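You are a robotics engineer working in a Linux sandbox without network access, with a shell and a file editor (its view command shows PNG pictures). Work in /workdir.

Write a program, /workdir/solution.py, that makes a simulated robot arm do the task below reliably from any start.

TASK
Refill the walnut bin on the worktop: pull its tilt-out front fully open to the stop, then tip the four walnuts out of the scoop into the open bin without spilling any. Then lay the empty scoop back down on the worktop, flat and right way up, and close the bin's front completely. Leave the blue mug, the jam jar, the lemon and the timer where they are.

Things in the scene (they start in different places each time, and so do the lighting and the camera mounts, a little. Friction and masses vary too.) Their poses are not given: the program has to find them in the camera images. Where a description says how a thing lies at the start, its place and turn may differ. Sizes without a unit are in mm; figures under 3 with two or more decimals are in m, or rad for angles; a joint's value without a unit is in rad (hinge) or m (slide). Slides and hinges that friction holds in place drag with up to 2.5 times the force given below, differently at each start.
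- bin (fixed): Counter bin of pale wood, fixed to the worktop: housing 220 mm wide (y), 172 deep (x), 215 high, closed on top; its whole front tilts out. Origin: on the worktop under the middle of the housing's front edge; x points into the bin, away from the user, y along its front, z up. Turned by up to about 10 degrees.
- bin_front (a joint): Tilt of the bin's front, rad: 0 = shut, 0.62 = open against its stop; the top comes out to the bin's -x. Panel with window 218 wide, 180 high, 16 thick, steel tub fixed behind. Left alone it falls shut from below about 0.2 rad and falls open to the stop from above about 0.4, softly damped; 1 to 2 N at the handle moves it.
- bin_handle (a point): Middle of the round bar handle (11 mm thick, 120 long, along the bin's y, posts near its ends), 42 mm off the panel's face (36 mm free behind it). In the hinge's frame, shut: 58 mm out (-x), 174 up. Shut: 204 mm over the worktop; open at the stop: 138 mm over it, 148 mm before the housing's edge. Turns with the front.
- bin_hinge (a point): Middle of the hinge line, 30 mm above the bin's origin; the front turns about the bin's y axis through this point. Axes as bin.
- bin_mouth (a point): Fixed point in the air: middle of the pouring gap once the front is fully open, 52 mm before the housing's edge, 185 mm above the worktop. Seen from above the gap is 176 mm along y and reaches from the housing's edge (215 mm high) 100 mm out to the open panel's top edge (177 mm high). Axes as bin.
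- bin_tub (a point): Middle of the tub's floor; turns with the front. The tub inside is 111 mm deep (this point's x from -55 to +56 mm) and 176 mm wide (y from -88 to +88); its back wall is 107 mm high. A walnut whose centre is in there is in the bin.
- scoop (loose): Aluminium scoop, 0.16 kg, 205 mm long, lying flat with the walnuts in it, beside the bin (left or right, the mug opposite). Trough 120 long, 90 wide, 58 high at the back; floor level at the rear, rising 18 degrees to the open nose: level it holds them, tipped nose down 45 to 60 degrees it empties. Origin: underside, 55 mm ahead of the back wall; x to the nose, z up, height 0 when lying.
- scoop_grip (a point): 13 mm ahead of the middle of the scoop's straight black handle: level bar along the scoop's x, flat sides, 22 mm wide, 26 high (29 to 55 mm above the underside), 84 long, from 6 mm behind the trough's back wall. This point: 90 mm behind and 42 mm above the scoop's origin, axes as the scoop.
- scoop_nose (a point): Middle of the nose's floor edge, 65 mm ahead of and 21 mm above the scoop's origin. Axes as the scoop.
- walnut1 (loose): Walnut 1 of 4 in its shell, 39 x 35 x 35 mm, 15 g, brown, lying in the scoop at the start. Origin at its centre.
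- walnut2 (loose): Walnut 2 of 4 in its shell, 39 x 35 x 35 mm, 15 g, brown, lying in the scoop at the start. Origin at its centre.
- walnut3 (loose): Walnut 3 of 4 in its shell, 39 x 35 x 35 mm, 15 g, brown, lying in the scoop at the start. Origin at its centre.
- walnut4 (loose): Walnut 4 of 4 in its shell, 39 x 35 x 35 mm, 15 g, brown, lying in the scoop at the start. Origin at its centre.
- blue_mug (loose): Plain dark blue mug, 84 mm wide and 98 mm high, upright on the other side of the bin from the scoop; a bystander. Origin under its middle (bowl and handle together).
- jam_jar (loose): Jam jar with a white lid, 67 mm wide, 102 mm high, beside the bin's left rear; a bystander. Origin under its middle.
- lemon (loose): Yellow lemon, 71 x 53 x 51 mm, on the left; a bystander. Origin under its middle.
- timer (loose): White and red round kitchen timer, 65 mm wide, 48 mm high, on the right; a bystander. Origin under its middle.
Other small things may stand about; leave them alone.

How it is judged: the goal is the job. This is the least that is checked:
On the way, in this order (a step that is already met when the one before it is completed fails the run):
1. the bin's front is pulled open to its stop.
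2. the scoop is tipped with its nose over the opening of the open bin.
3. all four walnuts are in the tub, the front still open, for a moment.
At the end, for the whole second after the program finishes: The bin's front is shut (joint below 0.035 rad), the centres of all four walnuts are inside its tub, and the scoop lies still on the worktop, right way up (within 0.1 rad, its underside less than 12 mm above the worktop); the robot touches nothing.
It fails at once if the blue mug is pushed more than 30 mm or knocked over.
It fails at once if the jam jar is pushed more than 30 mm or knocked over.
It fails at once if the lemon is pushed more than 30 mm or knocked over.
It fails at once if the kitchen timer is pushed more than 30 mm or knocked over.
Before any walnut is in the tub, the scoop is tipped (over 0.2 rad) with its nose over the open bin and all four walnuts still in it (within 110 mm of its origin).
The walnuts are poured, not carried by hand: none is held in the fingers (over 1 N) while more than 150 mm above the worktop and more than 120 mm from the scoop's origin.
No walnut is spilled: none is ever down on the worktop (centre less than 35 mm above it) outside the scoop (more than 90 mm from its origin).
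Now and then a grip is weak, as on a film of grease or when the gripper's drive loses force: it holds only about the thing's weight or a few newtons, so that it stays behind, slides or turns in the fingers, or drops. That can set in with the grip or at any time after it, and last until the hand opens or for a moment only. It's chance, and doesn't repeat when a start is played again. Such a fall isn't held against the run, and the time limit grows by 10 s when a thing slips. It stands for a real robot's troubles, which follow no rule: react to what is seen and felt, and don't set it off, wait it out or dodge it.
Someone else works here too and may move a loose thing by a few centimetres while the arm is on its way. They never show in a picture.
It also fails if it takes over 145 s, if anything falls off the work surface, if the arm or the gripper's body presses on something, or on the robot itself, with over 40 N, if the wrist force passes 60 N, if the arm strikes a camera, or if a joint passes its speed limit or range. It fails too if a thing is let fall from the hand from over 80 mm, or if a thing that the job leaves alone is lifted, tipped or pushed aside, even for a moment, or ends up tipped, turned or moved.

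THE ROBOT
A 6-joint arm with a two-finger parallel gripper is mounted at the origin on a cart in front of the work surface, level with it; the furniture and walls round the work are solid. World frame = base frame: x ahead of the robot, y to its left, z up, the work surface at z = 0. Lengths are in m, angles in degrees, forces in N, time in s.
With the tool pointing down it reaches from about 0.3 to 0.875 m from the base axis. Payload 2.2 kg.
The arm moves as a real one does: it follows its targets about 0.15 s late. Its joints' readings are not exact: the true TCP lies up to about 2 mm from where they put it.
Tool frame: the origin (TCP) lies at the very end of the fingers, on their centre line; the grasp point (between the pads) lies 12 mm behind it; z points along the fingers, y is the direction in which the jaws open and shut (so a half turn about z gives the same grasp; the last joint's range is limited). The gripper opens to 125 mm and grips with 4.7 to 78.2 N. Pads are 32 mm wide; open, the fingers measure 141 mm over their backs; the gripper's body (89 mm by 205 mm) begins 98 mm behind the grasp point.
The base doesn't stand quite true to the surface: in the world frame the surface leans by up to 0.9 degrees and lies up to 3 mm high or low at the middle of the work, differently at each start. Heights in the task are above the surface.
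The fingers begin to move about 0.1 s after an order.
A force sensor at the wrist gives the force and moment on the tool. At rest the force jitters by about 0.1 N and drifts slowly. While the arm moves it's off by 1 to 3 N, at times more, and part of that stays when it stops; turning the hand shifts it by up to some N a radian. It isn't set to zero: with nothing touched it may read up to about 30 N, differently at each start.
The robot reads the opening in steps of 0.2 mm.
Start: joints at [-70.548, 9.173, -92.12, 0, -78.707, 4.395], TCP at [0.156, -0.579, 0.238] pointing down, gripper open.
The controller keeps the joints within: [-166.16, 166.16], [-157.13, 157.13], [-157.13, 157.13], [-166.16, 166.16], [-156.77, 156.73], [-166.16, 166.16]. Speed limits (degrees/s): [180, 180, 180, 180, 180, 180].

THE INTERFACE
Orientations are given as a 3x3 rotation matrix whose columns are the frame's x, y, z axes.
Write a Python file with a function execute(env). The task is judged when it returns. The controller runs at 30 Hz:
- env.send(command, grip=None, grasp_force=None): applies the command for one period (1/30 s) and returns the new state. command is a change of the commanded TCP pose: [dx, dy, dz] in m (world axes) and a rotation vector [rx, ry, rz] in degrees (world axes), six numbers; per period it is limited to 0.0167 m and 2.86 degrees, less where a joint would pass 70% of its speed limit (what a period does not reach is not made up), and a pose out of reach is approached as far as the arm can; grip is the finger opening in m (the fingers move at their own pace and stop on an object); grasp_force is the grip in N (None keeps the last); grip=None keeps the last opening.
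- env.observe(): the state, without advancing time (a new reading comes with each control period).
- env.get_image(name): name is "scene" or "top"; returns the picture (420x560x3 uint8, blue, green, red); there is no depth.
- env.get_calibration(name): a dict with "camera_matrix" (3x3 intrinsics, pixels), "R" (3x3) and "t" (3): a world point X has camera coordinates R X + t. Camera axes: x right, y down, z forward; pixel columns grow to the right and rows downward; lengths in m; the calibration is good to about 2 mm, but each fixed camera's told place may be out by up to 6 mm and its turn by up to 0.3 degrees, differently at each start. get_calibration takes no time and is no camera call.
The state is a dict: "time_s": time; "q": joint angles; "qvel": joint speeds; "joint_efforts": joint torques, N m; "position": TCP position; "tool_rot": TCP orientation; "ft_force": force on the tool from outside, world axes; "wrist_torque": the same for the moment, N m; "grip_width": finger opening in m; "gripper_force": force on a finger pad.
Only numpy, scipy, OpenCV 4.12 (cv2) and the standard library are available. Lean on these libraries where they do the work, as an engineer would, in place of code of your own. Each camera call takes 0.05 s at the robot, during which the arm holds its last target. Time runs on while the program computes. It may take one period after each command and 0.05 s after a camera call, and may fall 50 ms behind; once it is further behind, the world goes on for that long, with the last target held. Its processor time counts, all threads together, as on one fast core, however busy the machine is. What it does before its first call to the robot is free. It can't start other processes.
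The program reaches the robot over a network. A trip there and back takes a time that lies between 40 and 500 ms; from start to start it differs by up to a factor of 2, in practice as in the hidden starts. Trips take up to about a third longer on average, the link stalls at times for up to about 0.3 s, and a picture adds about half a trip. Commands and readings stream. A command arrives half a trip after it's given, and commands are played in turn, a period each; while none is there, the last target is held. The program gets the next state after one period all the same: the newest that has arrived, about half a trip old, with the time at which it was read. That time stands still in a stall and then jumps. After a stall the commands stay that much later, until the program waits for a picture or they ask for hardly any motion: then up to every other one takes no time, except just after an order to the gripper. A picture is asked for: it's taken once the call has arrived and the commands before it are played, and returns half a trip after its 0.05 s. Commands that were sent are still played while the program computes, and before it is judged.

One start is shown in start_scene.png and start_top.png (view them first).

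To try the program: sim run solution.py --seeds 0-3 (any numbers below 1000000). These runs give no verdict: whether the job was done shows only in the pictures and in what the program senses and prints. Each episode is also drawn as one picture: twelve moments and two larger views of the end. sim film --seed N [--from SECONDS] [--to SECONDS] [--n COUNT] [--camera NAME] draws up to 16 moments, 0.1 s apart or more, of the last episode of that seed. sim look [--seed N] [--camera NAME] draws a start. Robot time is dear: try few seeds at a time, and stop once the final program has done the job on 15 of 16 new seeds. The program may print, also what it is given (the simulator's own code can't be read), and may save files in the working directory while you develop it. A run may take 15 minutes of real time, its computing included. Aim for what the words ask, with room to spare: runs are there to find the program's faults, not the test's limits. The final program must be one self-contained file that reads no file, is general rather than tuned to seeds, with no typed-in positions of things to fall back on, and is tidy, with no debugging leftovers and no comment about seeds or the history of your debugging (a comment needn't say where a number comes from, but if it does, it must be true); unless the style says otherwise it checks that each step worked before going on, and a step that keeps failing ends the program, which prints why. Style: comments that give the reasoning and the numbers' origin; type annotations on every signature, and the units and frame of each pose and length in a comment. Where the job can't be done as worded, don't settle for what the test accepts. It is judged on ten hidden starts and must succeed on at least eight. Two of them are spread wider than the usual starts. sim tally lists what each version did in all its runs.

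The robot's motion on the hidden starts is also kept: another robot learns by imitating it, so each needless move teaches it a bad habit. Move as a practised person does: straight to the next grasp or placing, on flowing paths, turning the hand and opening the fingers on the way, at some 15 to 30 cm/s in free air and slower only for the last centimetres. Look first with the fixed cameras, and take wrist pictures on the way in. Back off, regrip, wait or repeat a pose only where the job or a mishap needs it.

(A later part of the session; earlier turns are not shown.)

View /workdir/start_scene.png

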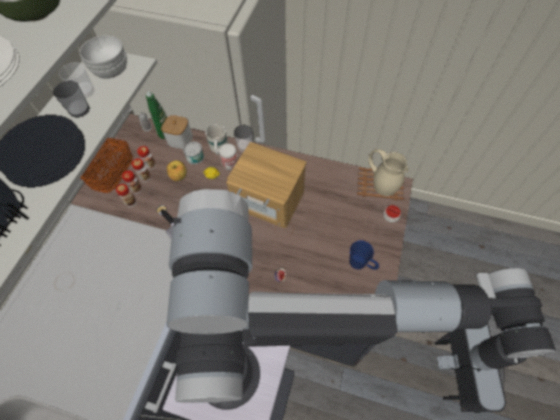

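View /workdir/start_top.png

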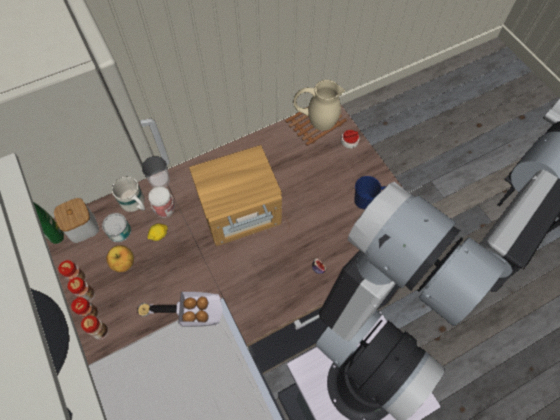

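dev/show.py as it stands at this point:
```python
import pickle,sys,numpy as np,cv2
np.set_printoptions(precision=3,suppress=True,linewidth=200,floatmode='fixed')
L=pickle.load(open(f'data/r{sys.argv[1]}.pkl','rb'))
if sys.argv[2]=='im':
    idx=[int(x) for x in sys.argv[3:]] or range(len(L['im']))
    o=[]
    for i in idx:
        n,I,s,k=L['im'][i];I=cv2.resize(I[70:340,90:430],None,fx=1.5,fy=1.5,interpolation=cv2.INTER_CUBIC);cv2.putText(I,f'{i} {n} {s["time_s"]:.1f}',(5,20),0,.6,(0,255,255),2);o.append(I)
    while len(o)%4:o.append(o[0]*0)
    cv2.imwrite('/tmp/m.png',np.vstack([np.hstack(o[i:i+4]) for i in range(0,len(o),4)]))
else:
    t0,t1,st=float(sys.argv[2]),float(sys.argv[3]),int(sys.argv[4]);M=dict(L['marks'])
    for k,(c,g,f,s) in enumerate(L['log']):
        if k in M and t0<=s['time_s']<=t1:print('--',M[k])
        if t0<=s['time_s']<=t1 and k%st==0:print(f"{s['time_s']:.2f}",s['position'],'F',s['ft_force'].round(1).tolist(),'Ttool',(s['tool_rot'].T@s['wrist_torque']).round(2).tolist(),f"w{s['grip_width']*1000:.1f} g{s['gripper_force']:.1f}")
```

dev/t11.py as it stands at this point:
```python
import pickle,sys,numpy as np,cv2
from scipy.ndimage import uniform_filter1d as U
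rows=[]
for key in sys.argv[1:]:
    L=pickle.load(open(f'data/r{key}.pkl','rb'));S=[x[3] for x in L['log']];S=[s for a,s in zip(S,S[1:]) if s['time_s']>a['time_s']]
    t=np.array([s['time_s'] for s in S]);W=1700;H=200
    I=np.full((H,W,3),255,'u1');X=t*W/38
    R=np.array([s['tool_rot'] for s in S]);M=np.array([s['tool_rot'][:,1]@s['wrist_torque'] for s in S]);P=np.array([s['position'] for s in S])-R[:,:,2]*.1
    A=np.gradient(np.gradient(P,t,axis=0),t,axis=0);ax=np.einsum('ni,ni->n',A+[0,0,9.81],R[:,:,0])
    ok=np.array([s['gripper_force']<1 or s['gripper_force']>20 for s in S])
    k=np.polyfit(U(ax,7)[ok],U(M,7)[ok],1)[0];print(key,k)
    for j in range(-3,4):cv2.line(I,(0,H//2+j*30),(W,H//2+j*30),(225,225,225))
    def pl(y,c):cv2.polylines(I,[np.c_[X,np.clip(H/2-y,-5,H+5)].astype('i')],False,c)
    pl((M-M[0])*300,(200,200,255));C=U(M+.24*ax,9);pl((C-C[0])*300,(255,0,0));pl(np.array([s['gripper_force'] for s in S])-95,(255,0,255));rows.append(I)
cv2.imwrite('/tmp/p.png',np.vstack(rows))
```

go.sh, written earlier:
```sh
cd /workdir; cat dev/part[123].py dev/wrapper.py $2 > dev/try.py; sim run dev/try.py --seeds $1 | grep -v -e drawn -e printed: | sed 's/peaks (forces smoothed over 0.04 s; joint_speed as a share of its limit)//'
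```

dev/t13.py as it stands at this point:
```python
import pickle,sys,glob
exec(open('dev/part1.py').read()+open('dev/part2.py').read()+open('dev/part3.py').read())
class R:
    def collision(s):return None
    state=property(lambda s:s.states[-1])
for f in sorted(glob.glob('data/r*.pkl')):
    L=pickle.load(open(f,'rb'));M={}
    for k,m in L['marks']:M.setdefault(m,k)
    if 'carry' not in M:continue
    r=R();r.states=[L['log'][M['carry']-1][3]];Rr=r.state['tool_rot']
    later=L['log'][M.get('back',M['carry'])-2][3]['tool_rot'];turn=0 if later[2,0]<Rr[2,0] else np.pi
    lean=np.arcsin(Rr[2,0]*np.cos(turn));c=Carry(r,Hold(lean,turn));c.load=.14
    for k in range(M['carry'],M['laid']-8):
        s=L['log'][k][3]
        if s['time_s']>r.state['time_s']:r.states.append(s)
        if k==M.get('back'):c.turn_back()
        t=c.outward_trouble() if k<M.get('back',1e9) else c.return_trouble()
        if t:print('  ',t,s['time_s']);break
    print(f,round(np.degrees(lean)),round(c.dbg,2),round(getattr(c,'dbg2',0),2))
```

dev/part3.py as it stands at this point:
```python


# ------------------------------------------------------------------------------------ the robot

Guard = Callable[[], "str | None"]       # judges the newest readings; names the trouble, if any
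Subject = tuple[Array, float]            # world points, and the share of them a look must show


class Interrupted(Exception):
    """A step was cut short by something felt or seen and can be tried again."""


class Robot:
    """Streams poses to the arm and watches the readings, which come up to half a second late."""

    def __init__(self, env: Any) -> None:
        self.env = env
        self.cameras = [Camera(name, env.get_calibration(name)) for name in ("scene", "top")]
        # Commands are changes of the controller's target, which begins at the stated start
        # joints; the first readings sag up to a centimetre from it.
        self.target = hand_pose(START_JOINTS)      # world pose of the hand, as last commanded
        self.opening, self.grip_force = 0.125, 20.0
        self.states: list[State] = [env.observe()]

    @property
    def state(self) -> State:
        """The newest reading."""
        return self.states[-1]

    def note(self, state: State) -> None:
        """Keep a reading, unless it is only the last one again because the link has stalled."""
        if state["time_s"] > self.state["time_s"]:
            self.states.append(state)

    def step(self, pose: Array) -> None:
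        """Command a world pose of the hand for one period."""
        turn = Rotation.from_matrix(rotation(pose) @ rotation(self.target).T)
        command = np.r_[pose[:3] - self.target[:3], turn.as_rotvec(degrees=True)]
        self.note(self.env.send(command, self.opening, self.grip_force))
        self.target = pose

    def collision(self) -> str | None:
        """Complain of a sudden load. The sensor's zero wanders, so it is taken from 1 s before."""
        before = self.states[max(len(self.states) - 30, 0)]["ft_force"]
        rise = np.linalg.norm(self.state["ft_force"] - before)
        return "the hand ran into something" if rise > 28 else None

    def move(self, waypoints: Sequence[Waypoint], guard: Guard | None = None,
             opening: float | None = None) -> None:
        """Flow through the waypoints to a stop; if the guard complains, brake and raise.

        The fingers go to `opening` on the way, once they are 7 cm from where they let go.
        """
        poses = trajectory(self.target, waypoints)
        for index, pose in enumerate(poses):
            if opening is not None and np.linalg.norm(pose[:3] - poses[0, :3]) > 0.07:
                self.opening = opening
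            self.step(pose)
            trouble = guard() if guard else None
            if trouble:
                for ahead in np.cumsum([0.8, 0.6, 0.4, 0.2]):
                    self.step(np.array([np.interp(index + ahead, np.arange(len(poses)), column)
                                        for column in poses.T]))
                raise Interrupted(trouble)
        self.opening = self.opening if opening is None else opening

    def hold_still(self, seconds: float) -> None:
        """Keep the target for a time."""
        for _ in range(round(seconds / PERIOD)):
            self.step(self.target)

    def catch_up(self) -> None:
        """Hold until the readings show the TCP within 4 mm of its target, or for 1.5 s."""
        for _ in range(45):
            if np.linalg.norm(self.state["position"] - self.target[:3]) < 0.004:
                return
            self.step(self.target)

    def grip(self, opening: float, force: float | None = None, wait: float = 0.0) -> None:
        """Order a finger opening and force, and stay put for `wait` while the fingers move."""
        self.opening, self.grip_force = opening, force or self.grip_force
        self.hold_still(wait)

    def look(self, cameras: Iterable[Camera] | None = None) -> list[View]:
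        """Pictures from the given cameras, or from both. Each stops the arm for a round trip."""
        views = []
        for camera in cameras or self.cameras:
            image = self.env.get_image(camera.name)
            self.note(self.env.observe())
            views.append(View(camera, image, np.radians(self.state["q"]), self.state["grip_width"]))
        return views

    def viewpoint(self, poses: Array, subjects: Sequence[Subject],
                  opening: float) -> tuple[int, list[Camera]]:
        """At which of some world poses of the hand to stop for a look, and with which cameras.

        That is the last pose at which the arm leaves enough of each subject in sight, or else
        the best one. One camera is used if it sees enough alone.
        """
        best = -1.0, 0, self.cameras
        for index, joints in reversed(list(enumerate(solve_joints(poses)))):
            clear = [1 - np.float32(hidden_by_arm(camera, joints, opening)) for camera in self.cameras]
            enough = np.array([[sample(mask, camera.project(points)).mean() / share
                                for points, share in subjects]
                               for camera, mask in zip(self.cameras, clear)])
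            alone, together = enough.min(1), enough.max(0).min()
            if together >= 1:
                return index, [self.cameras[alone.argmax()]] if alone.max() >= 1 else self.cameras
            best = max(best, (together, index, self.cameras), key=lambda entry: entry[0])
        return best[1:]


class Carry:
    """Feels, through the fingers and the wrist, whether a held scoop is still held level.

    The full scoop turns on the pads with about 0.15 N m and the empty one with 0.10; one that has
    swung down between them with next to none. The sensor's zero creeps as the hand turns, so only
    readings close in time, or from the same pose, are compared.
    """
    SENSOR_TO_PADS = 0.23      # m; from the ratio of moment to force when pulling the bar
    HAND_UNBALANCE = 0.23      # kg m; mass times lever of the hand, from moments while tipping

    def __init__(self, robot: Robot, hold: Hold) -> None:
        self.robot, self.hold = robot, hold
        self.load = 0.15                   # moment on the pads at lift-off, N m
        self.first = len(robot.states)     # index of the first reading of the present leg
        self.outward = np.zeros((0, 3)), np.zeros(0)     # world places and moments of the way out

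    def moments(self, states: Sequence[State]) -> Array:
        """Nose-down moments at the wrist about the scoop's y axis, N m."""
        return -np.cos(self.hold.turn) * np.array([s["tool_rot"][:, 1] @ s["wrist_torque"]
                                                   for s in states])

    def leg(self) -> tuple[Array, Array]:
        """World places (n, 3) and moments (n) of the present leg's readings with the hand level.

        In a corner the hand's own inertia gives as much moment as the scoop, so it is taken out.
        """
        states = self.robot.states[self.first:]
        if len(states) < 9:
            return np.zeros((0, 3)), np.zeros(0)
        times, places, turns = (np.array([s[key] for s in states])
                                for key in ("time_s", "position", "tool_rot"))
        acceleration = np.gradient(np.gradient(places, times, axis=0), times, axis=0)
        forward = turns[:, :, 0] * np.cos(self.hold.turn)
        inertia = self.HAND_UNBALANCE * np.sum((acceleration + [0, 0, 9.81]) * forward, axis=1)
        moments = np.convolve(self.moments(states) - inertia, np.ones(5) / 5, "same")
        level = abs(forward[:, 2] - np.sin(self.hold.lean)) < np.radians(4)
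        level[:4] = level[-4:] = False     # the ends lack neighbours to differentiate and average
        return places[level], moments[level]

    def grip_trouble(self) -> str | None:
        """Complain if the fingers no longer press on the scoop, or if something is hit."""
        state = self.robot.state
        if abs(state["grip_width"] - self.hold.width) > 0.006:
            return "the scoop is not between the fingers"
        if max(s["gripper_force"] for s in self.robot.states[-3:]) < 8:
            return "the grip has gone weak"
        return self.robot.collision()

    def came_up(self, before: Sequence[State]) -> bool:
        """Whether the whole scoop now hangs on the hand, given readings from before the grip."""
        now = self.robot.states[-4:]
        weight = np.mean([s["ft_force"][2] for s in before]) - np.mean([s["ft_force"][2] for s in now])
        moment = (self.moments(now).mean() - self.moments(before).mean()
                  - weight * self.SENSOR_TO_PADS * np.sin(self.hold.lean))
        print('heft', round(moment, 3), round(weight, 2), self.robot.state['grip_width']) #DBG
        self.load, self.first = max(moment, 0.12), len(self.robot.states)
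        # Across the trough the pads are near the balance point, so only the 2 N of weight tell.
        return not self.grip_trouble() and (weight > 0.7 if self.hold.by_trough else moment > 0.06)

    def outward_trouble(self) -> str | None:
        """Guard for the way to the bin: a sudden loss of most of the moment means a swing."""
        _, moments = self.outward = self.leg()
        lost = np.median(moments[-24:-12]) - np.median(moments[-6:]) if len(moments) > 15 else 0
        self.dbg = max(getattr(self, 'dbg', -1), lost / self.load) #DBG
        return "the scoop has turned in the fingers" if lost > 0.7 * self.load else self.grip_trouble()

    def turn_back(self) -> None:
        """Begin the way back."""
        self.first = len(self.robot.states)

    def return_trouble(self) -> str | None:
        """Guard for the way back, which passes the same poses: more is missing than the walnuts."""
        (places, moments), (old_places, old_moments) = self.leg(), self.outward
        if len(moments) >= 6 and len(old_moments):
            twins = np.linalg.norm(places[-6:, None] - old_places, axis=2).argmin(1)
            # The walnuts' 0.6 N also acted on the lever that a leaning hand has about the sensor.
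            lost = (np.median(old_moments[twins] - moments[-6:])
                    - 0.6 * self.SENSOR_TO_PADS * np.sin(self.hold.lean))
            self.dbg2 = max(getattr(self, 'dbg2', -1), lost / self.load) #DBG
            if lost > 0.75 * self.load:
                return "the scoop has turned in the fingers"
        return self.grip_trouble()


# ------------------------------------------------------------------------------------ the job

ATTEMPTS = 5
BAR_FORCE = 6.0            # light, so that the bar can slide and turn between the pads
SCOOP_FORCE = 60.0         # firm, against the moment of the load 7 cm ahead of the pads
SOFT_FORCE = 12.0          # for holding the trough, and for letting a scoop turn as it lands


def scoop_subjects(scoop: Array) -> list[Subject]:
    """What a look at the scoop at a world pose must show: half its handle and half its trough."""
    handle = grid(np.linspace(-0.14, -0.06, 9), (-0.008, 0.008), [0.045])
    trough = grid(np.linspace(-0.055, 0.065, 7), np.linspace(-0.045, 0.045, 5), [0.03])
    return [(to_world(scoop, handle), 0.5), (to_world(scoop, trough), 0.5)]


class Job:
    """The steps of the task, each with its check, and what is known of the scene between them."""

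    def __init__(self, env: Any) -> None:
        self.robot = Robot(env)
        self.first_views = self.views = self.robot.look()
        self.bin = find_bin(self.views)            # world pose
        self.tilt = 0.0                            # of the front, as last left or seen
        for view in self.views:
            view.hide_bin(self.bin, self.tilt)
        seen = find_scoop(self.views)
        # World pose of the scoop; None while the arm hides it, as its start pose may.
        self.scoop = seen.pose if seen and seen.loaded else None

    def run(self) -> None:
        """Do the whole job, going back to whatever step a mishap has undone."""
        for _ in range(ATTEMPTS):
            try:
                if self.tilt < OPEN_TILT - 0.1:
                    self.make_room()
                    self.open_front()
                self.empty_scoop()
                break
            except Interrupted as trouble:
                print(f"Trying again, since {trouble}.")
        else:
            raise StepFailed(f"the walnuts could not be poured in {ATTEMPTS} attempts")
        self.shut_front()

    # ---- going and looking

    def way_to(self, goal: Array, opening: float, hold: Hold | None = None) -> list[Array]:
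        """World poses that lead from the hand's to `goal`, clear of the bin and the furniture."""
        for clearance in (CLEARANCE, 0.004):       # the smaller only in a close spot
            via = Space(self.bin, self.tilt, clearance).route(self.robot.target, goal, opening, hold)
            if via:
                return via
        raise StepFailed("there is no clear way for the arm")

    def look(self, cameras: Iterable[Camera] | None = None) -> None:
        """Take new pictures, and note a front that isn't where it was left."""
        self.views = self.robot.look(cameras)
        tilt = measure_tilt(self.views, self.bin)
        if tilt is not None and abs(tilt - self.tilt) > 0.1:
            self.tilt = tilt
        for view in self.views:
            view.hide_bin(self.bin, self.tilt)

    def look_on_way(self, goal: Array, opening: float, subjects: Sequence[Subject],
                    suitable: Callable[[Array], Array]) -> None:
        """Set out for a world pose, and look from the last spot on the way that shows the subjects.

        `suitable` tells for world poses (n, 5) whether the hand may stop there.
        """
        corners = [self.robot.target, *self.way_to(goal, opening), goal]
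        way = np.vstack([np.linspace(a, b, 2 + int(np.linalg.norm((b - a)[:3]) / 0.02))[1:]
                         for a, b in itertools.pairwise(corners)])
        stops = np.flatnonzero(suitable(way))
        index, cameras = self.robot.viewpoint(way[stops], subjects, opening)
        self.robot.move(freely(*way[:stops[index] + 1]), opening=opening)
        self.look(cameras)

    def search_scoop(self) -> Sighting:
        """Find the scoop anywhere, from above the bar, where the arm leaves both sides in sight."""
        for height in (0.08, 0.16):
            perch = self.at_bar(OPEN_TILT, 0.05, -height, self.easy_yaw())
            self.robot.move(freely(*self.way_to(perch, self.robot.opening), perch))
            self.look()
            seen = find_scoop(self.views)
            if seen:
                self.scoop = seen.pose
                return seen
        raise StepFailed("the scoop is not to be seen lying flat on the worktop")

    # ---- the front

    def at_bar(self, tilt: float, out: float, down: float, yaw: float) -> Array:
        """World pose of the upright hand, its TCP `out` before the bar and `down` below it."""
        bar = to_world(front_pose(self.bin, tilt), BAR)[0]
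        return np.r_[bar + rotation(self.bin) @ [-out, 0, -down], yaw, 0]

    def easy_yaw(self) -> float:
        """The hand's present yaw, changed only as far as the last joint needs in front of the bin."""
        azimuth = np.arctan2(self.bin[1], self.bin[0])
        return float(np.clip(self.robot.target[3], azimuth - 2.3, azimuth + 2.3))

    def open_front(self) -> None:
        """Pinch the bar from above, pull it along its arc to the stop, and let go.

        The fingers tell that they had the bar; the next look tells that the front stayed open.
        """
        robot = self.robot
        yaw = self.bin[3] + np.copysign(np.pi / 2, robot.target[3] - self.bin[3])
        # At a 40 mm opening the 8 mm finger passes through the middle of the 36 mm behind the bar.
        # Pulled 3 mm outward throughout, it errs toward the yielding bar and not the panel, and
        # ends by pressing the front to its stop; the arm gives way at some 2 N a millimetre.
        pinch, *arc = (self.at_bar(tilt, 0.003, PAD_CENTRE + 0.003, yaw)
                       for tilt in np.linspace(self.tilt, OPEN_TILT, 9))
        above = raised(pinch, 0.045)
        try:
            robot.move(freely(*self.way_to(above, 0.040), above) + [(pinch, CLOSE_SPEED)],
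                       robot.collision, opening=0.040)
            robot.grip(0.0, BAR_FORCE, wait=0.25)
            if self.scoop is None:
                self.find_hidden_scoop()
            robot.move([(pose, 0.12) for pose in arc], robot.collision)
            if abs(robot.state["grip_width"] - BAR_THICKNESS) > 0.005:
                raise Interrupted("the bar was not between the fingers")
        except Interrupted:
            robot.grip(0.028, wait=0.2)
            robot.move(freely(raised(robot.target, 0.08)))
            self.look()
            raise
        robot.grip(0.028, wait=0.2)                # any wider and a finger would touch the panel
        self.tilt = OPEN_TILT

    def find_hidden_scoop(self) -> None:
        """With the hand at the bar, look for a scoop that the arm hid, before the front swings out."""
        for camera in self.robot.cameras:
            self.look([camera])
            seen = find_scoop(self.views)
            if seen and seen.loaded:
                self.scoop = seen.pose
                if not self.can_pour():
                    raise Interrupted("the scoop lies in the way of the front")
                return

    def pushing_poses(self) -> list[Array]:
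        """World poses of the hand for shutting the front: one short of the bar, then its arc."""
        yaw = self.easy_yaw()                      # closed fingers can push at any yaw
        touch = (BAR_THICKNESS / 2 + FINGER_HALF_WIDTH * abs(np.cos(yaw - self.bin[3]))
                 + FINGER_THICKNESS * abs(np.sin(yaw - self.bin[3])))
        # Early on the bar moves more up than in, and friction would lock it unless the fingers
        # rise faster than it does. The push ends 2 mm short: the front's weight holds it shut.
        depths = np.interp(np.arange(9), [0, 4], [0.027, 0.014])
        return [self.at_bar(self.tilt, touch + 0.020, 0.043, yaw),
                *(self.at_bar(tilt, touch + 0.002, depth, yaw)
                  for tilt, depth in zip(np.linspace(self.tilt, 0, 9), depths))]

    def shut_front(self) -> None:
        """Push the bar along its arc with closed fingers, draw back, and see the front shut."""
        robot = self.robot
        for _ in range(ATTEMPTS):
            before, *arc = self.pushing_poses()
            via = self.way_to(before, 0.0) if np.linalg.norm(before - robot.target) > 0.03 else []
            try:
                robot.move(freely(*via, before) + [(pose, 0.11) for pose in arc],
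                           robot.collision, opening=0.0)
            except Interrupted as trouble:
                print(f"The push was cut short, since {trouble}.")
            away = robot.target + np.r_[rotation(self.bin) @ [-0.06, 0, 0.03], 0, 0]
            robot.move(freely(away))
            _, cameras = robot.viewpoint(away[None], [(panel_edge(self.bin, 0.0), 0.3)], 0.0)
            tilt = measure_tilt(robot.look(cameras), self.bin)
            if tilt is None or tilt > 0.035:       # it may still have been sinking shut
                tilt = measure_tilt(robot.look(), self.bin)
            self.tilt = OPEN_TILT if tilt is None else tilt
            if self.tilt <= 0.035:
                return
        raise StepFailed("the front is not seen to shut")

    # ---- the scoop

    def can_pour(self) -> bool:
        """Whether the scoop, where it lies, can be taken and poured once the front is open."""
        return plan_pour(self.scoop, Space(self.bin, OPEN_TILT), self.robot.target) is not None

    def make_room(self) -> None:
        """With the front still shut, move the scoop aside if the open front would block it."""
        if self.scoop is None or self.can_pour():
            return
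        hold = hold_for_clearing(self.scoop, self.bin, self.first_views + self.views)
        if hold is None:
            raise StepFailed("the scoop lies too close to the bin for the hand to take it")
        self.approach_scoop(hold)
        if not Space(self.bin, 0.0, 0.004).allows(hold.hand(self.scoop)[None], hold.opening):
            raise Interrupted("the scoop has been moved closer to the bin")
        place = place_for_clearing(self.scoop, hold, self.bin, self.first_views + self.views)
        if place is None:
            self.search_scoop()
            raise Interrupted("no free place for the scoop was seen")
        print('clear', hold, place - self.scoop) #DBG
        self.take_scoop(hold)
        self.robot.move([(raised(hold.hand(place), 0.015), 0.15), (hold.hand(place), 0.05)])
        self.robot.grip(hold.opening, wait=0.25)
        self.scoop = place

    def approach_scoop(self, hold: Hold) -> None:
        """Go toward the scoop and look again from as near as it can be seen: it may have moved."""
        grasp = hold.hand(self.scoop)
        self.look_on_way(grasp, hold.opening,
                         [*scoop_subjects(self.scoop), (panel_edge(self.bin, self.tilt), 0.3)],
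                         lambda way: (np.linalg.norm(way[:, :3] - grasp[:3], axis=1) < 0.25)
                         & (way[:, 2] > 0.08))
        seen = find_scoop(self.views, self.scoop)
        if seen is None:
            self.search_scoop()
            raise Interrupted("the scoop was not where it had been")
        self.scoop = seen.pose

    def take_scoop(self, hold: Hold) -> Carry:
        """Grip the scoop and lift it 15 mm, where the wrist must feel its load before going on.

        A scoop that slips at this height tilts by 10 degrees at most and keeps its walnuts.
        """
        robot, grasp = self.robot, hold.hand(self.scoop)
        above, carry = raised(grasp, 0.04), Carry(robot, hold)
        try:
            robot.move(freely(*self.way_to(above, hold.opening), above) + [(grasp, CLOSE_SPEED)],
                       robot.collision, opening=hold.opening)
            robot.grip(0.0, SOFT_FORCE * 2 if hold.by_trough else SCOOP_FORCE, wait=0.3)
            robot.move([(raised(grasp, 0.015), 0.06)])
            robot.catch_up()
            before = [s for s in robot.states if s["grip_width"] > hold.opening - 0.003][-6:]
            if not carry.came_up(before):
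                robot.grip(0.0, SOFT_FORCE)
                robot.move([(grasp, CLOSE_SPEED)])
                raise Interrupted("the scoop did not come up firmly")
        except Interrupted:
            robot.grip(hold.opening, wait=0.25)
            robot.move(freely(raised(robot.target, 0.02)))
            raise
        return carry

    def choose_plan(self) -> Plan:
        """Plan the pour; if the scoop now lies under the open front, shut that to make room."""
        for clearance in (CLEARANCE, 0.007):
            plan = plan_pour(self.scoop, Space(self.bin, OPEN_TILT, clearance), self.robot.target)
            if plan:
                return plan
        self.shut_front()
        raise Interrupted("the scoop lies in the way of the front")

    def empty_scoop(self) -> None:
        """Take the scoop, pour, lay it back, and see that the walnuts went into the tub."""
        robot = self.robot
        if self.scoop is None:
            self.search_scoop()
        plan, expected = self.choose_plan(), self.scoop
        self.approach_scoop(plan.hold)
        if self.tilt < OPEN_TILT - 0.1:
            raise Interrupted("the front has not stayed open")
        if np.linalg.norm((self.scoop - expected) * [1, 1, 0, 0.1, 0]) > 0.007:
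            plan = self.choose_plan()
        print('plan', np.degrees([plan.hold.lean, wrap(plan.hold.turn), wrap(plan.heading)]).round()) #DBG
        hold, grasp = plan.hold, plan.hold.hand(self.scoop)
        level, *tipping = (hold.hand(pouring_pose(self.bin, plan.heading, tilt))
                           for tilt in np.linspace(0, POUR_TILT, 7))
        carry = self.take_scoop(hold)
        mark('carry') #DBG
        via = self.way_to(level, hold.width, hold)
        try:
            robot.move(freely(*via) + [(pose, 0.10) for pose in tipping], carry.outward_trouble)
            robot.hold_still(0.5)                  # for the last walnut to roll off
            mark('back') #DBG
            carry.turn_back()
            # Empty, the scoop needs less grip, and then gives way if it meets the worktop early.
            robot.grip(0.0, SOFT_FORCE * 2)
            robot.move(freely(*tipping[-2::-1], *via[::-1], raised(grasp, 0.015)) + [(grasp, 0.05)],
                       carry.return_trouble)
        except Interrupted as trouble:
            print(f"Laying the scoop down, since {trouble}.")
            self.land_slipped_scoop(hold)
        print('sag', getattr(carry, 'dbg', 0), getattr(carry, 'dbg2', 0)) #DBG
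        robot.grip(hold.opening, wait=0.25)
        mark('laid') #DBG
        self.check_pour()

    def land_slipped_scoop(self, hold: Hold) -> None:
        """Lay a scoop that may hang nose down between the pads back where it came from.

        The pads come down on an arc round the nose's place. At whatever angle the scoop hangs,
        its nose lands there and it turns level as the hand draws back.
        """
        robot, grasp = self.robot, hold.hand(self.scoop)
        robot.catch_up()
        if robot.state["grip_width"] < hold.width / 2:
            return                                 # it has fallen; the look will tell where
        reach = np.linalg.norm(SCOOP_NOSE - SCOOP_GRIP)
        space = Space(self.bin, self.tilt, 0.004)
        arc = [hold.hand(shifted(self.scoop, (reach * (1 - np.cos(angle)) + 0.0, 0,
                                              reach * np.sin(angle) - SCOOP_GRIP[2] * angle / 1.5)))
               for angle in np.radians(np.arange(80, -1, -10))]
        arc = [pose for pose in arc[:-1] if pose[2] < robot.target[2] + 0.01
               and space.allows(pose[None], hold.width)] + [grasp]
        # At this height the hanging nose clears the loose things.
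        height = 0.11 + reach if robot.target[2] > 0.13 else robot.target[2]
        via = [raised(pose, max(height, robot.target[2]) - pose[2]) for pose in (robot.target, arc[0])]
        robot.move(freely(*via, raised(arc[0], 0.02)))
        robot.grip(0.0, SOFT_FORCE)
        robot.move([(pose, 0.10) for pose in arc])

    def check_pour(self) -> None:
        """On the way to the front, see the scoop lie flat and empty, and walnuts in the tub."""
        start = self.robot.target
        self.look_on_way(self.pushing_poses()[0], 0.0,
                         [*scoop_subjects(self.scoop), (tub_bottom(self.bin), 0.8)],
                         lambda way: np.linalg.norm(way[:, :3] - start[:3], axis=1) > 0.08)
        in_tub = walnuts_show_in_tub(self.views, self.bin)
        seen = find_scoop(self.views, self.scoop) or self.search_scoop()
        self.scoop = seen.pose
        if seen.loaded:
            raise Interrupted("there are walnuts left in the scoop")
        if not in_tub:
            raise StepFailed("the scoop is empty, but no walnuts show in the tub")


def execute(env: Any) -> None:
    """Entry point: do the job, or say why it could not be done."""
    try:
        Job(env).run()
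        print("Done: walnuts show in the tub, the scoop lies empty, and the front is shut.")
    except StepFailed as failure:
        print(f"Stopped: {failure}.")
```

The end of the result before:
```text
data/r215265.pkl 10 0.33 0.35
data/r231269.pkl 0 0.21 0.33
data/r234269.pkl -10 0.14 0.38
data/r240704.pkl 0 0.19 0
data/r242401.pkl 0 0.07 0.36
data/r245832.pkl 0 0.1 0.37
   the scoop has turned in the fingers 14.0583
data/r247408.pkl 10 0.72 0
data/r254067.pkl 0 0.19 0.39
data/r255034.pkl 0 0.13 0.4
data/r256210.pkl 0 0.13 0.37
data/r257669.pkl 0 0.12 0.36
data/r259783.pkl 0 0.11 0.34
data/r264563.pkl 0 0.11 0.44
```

```bash
cd /workdir; python3 dev/show.py 247408 13.1 14.5 1; python3 dev/t11.py 247408 215265
```

View /tmp/p.png

```text
13.12 [ 0.495 -0.401  0.042] F [6.2, -11.4, -5.1] Ttool [0.61, -0.97, -0.02] w21.9 g59.9
13.16 [ 0.495 -0.401  0.042] F [6.3, -11.5, -5.0] Ttool [0.6, -0.97, -0.0] w21.9 g59.9
13.19 [ 0.495 -0.401  0.042] F [6.2, -11.6, -5.2] Ttool [0.6, -0.99, -0.01] w21.9 g59.9
13.22 [ 0.495 -0.401  0.042] F [6.2, -11.5, -5.4] Ttool [0.61, -0.99, -0.01] w21.9 g59.9
13.25 [ 0.495 -0.401  0.042] F [6.2, -11.3, -5.4] Ttool [0.62, -0.99, -0.01] w21.9 g59.9
13.29 [ 0.494 -0.401  0.043] F [6.0, -11.3, -5.9] Ttool [0.62, -1.02, -0.0] w21.9 g59.9
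13.32 [ 0.494 -0.401  0.044] F [6.4, -11.2, -6.4] Ttool [0.6, -1.02, -0.02] w21.9 g59.9
13.35 [ 0.494 -0.400  0.045] F [5.9, -10.9, -6.6] Ttool [0.62, -1.01, -0.01] w21.9 g59.9
13.38 [ 0.494 -0.400  0.048] F [5.6, -11.3, -6.4] Ttool [0.6, -1.01, -0.01] w21.9 g59.9
13.43 [ 0.493 -0.400  0.052] F [6.6, -12.0, -6.3] Ttool [0.61, -0.99, -0.01] w21.9 g59.9
13.46 [ 0.493 -0.400  0.057] F [6.1, -10.7, -5.9] Ttool [0.58, -1.01, -0.01] w21.9 g59.9
13.49 [ 0.494 -0.400  0.063] F [6.4, -12.1, -5.7] Ttool [0.59, -0.99, -0.01] w21.9 g59.9
13.52 [ 0.494 -0.400  0.068] F [5.8, -12.2, -5.8] Ttool [0.59, -1.0, -0.01] w21.9 g59.9
13.56 [ 0.494 -0.401  0.078] F [5.3, -11.9, -3.2] Ttool [0.58, -1.0, 0.01] w21.9 g59.9
13.59 [ 0.495 -0.401  0.086] F [5.5, -10.6, -4.5] Ttool [0.61, -1.03, -0.01] w21.9 g59.9
13.62 [ 0.495 -0.401  0.094] F [6.0, -11.2, -5.7] Ttool [0.68, -0.98, -0.0] w21.9 g59.9
13.66 [ 0.495 -0.401  0.102] F [5.9, -13.4, -4.3] Ttool [0.74, -0.96, 0.0] w21.9 g59.9
13.69 [ 0.495 -0.400  0.110] F [6.4, -13.2, -5.1] Ttool [0.72, -0.95, 0.0] w21.9 g59.9
13.72 [ 0.495 -0.399  0.117] F [7.7, -13.2, -3.7] Ttool [0.75, -0.94, 0.0] w21.9 g59.9
13.76 [ 0.495 -0.397  0.124] F [6.5, -13.2, -3.5] Ttool [0.68, -0.83, 0.02] w21.9 g59.9
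13.79 [ 0.496 -0.395  0.130] F [6.0, -13.3, -3.7] Ttool [0.74, -0.91, 0.03] w21.9 g59.9
13.82 [ 0.496 -0.392  0.134] F [6.5, -13.3, -3.8] Ttool [0.79, -0.94, 0.02] w21.9 g59.9
13.86 [ 0.496 -0.388  0.140] F [6.0, -12.8, -2.6] Ttool [0.78, -0.87, 0.06] w21.9 g59.9
13.89 [ 0.495 -0.383  0.144] F [6.5, -12.1, -3.3] Ttool [0.74, -0.85, 0.05] w21.9 g59.9
13.93 [ 0.495 -0.377  0.147] F [7.4, -11.6, -3.4] Ttool [0.77, -0.9, 0.07] w21.9 g59.9
13.96 [ 0.493 -0.371  0.149] F [6.9, -10.8, -4.0] Ttool [0.66, -0.77, 0.1] w21.9 g59.9
13.99 [ 0.492 -0.365  0.151] F [5.8, -11.1, -4.4] Ttool [0.59, -0.7, 0.11] w21.9 g59.9
14.03 [ 0.491 -0.359  0.153] F [6.2, -10.2, -5.5] Ttool [0.61, -0.71, 0.14] w21.9 g59.9
14.06 [ 0.491 -0.353  0.155] F [5.5, -10.6, -6.6] Ttool [0.65, -0.73, 0.14] w21.9 g59.9
14.09 [ 0.490 -0.346  0.157] F [4.6, -10.0, -4.5] Ttool [0.62, -0.69, 0.13] w21.9 g59.9
14.12 [ 0.490 -0.342  0.159] F [4.3, -8.8, -3.2] Ttool [0.6, -0.67, 0.16] w21.9 g59.9
14.16 [ 0.489 -0.334  0.161] F [4.0, -10.0, -3.6] Ttool [0.61, -0.63, 0.19] w21.9 g59.9
14.19 [ 0.488 -0.328  0.163] F [5.9, -7.8, -4.1] Ttool [0.6, -0.61, 0.2] w21.9 g59.9
14.22 [ 0.488 -0.323  0.165] F [5.0, -8.4, -4.5] Ttool [0.59, -0.59, 0.21] w21.9 g59.9
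14.26 [ 0.487 -0.316  0.167] F [6.5, -9.3, -6.0] Ttool [0.58, -0.55, 0.22] w21.9 g59.9
14.29 [ 0.486 -0.310  0.169] F [6.8, -9.0, -5.5] Ttool [0.58, -0.51, 0.24] w21.9 g59.9
14.32 [ 0.486 -0.303  0.171] F [6.7, -9.1, -4.2] Ttool [0.56, -0.48, 0.25] w21.9 g59.9
14.36 [ 0.485 -0.297  0.173] F [6.4, -9.5, -5.2] Ttool [0.55, -0.46, 0.26] w21.9 g59.9
14.39 [ 0.484 -0.291  0.175] F [6.7, -9.8, -5.0] Ttool [0.53, -0.43, 0.26] w21.9 g59.9
14.43 [ 0.484 -0.285  0.177] F [7.7, -9.2, -4.3] Ttool [0.52, -0.4, 0.28] w21.9 g59.9
14.46 [ 0.483 -0.279  0.179] F [6.0, -9.0, -4.9] Ttool [0.51, -0.38, 0.29] w21.9 g59.9
14.49 [ 0.482 -0.273  0.181] F [5.2, -8.6, -4.9] Ttool [0.49, -0.35, 0.29] w21.9 g59.9
247408 -0.2700220478840328
215265 -0.23083881823116748
```

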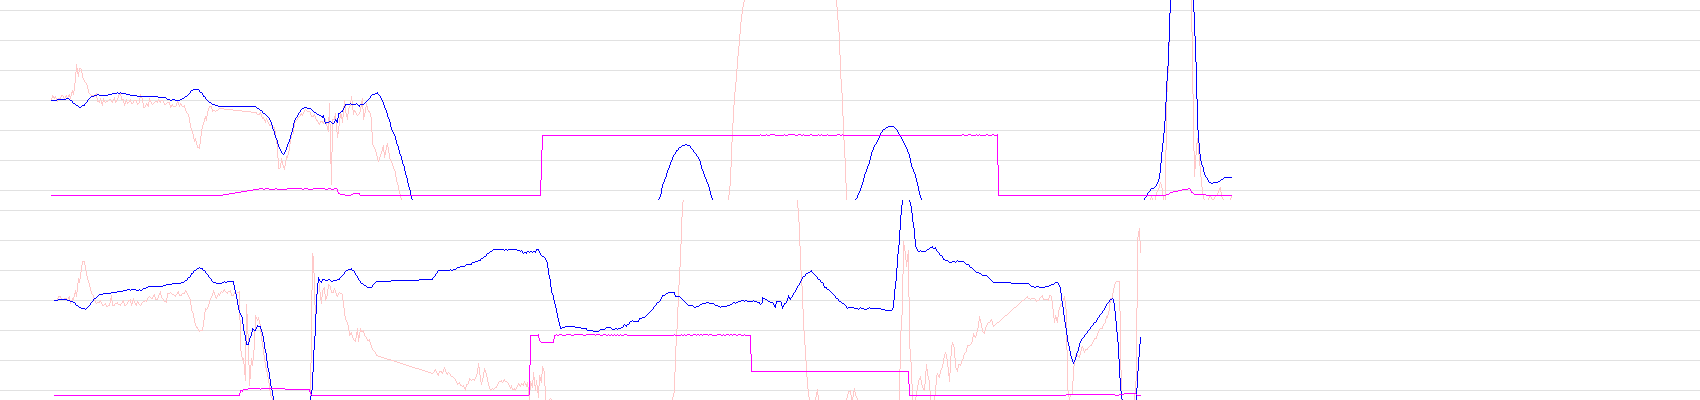

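```bash
cd /workdir; python3 - <<'E'
s=open('dev/part3.py').read()
s=s.replace('''        return -np.cos(self.hold.turn) * np.array([s["tool_rot"][:, 1] @ s["wrist_torque"]
                                                   for s in states])
''','''        zero = self.robot.states[0]["wrist_torque"]      # most of the offset is fixed in the world
        return -np.cos(self.hold.turn) * np.array([s["tool_rot"][:, 1] @ (s["wrist_torque"] - zero)
                                                   for s in states])
''')
s=s.replace('''        lost = np.median(moments[-24:-12]) - np.median(moments[-6:]) if len(moments) > 15 else 0
''','''        if len(moments) < 16:
            return self.grip_trouble()
        # The zero creeps by up to about 0.15 N m for each radian that the hand turns.
        then, now = (self.robot.states[index]["tool_rot"] for index in (-22, -7))
        lost = (np.median(moments[-24:-12]) - np.median(moments[-6:])
                - 0.15 * Rotation.from_matrix(then.T @ now).magnitude())
''')
open('dev/part3.py','w').write(s)
s=open('dev/t13.py').read()
s=s.replace("r.states=[L['log']","r.states=[L['log'][0][3],L['log']");open('dev/t13.py','w').write(s)
E
python3 dev/t13.py; sh dev/go.sh 103,12-20
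```

```text
data/r215265.pkl 10 0.1 0.34
data/r231269.pkl 0 0.07 0.32
data/r234269.pkl -10 0.13 0.38
data/r240704.pkl 0 0.19 0
data/r242401.pkl 0 0.07 0.37
data/r245832.pkl 0 0.09 0.37
data/r247408.pkl 10 0.13 0.36
data/r254067.pkl 0 0.15 0.39
data/r255034.pkl 0 0.14 0.39
data/r256210.pkl 0 0.12 0.37
data/r257669.pkl 0 0.11 0.35
data/r259783.pkl 0 0.1 0.34
data/r264563.pkl 0 0.1 0.44
seed 103: ran (33.98 s, 0.94 s of it while the program computed)
  : {'wrist_N': 11.54, 'joint_speed': 0.42}
    key 240704
    scoop ['scene', 'top'] [ 0.4777 -0.2283 -2.5604] [0.55 0.87] [1.  0.6] 0.284
    tilt 0.0 0.97
    scoop ['scene', 'top'] [ 0.4749 -0.2306 -2.5749] [0.21 0.96] [0.57 1.  ] 0.269
    clear Hold(lean=np.float64(-0.2617993877991494), turn=3.141592653589793, by_trough=False) [-0.1  -0.05  0.    0.    0.  ]
    heft 0.168 2.56 0.021866999999999998
    tilt 0.61 0.93
    scoop ['scene', 'top'] [ 0.3729 -0.2767 -2.5606] [0.14 0.94] [0.47 1.  ] 0.22
    plan [   0. -180.  -45.]
    heft 0.16 2.31 0.021866999999999998
    sag 0.06368149265688343 0.30190010802931666
    tilt 0.61 0.93
    tub 42.8
    scoop ['scene', 'top'] [ 0.3695 -0.2728 -2.5516] [0.42 0.97] [0.81 1.  ] 0.0
    tilt 0.0 0.97
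    Done: walnuts show in the tub, the scoop lies empty, and the front is shut.
seed 12: ran (29.52 s, 0.28 s of it while the program computed)
  : {'wrist_N': 10.22, 'joint_speed': 0.44}
    key 223871
    scoop ['scene', 'top'] [ 0.5512  0.342  -0.0764] [0.73 0.97] [1. 1.] 0.244
    tilt 0.61 0.6
    scoop ['top'] [ 0.5509  0.3436 -0.0633] [0.75 0.97] [1.   0.73] 0.329
    plan [0. 0. 0.]
    heft 0.134 1.77 0.021866999999999998
    sag 0.09591761646186528 0.3605101633419668
    tilt 0.6 0.06
    tub 21.1
    scoop ['scene'] [0.5509 0.3461 0.0147] [0.44 0.94] [0.95 0.71] 0.0
    tilt -0.01 0.35
    Done: walnuts show in the tub, the scoop lies empty, and the front is shut.
seed 13: ran (30.03 s, 0.38 s of it while the program computed)
  : {'wrist_N': 8.96, 'joint_speed': 0.44}
    key 253593
    scoop ['scene', 'top'] [ 0.6039  0.2349 -1.4345] [0.77 0.96] [1. 1.] 0.219
    tilt 0.61 0.66
    scoop ['scene', 'top'] [ 0.6049  0.2339 -1.4312] [0.84 0.93] [0.64 1.  ] 0.146
    plan [0. 0. 0.]
    heft 0.138 1.69 0.02167
    sag 0.10213681530384418 0.3842175396482705
    tilt 0.61 0.63
    tub 37.5
    scoop ['scene', 'top'] [ 0.6131  0.236  -1.4212] [0.75 0.96] [1. 1.] 0.0
    tilt 0.0 0.58
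    Done: walnuts show in the tub, the scoop lies empty, and the front is shut.
seed 14: ran (34.99 s, 0.41 s of it while the program computed)
  : {'wrist_N': 5.27, 'joint_speed': 0.42}
    key 252394
    scoop ['scene', 'top'] [ 0.5166 -0.2668 -2.7033] [0.53 0.9 ] [1.   0.96] 0.228
    tilt 0.0 0.58
    scoop ['scene', 'top'] [ 0.5182 -0.266  -2.6898] [0.42 0.9 ] [0.64 1.  ] 0.222
    clear Hold(lean=np.float64(0.0), turn=3.141592653589793, by_trough=False) [ 0.025 -0.025  0.     0.     0.   ]
    heft 0.15 2.26 0.021866999999999998
    tilt 0.61 0.28
    scoop ['scene'] [ 0.5377 -0.2886 -2.6623] [0.12 0.94] [0.54 1.  ] 0.23
    plan [   0. -180.  -30.]
    heft 0.134 1.78 0.021866999999999998
    sag 0.13694115941565052 0.40885709752488064
    tilt 0.61 0.45
    tub 29.4
    scoop ['scene', 'top'] [ 0.5341 -0.2847 -2.6542] [0.23 0.95] [1. 1.] 0.0
    tilt 0.0 0.64
    Done: walnuts show in the tub, the scoop lies empty, and the front is shut.
seed 15: ran (30.99 s, 0.28 s of it while the program computed)
  : {'wrist_N': 11.91, 'joint_speed': 0.36}
    key 236567
    scoop ['scene', 'top'] [ 0.5681 -0.2506  2.5789] [0.39 0.93] [1. 1.] 0.271
    tilt 0.6 0.43
    scoop ['scene', 'top'] [ 0.5699 -0.2527  2.5782] [0.16 0.88] [0.56 1.  ] 0.21
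    plan [   0. -180.  -30.]
    heft 0.132 1.56 0.021866999999999998
    sag 0.0509923581933373 0.4426391963985652
    tilt 0.59 0.45
    tub 32.3
    scoop ['scene'] [ 0.5671 -0.251   2.5755] [0.31 0.91] [1. 1.] 0.0
    tilt -0.01 0.37
    Done: walnuts show in the tub, the scoop lies empty, and the front is shut.
seed 16: ran (30.42 s, 0.3 s of it while the program computed)
  : {'wrist_N': 11.01, 'joint_speed': 0.36}
    key 230997
    scoop ['scene', 'top'] [ 0.5432  0.3542 -0.4964] [0.75 0.95] [1. 1.] 0.271
    tilt 0.6 0.39
    scoop ['scene', 'top'] [ 0.5456  0.3541 -0.4905] [0.87 0.87] [0.75 0.7 ] 0.14
    plan [-10.   0. -30.]
    heft 0.128 1.66 0.021866999999999998
    sag 0.1130222376112774 0.37230882683091526
    tilt 0.59 0.29
    tub 16.0
    scoop ['scene', 'top'] [ 0.5436  0.354  -0.4842] [0.73 0.93] [1. 1.] 0.0
    tilt -0.01 0.36
    Done: walnuts show in the tub, the scoop lies empty, and the front is shut.
seed 17: ran (28.47 s, 0.43 s of it while the program computed)
  : {'wrist_N': 9.73, 'joint_speed': 0.37}
    key 260283
    scoop ['scene', 'top'] [0.679  0.4558 2.4865] [-0.61  0.19] [1. 1.] 0.454
    tilt 0.02 0.52
    scoop ['scene'] [ 0.4102 -0.3426  0.8655] [0.71 0.89] [1. 1.] 0.243
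    tilt 0.61 0.71
    scoop ['scene', 'top'] [ 0.4096 -0.3425  0.8743] [0.73 0.9 ] [0.71 1.  ] 0.196
    plan [   0. -180.   30.]
    heft 0.137 1.41 0.021866999999999998
    sag 0.12600877670471414 0.3605612969846958
    tilt 0.61 0.73
    tub 32.5
    scoop ['scene', 'top'] [ 0.4052 -0.3398  0.8674] [0.66 0.89] [1. 1.] 0.0
    tilt 0.0 0.84
    Done: walnuts show in the tub, the scoop lies empty, and the front is shut.
seed 18: ran (52.63 s, 0.45 s of it while the program computed)
  : {'wrist_N': 8.67, 'joint_speed': 0.46}
    key 240441
    scoop ['scene', 'top'] [0.7366 0.4425 2.5499] [-0.73  0.3 ] [1. 1.] 0.149
    tilt 0.0 0.31
    scoop ['scene'] [ 0.4545 -0.3598  2.9046] [0.37 0.92] [1. 1.] 0.229
    tilt 0.6 0.36
    scoop ['scene', 'top'] [ 0.4552 -0.3596  2.9038] [0.13 0.92] [0.51 1.  ] 0.23
    plan [   0. -180.  -15.]
    heft 0.119 1.26 0.021866999999999998
    sag 0.0772069385673001 0.48967601927184207
    tilt 0.6 0.04
    tub 41.7
    scoop ['scene'] [ 0.4557 -0.3563  2.9009] [0.37 0.98] [1. 1.] 0.0
    tilt 0.0 0.27
    tilt 0.0 0.28
    tilt 0.0 0.28
    tilt 0.0 0.28
    tilt 0.0 0.28
    tilt 0.0 0.28
    tilt 0.0 0.28
    tilt 0.0 0.28
    tilt 0.0 0.28
    tilt 0.0 0.28
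    Stopped: the front is not seen to shut.
seed 19: ran (31.39 s, 0.44 s of it while the program computed)
  : {'wrist_N': 12.85, 'joint_speed': 0.43}
    key 249244
    scoop ['scene', 'top'] [0.6794 0.4581 2.5061] [-0.75  0.27] [1. 1.] 0.441
    tilt 0.02 0.42
    scoop ['scene'] [ 0.4508 -0.3303 -1.8513] [0.52 0.92] [1. 1.] 0.205
    tilt 0.6 0.53
    scoop ['scene', 'top'] [ 0.4513 -0.3296 -1.8551] [0.51 0.94] [0.52 1.  ] 0.203
    plan [0. 0. 0.]
    heft 0.173 2.2 0.021866999999999998
    sag 0.10731020654233728 0.3137999808546266
    tilt 0.61 0.45
    tub 20.8
    scoop ['scene'] [ 0.4474 -0.3285 -1.8514] [0.54 0.93] [1. 1.] 0.0
    tilt 0.0 0.4
    Done: walnuts show in the tub, the scoop lies empty, and the front is shut.
seed 20: ran (30.61 s, 0.42 s of it while the program computed)
  : {'wrist_N': 7.68, 'joint_speed': 0.44}
    key 256345
    scoop ['scene', 'top'] [ 0.2702 -0.5237 -1.6067] [0.29 1.  ] [0.95 0.95] 0.0
    tilt 0.0 0.38
    scoop ['scene'] [ 0.4277 -0.3558 -2.1782] [0.51 0.95] [1. 1.] 0.218
    tilt 0.61 0.58
    scoop ['scene', 'top'] [ 0.428  -0.3559 -2.1881] [0.62 0.9 ] [0.77 1.  ] 0.2
    plan [0. 0. 0.]
    heft 0.113 1.89 0.02167
    Laying the scoop down, since the scoop has turned in the fingers.
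    sag 0.043993382965384735 0.7682596463327039
    tilt 0.61 0.68
    tub 38.6
    scoop ['scene', 'top'] [ 0.4316 -0.362  -2.1807] [0.5  0.96] [1. 1.] 0.0
    tilt 0.0 0.66
    Done: walnuts show in the tub, the scoop lies empty, and the front is shut.
10 run
```

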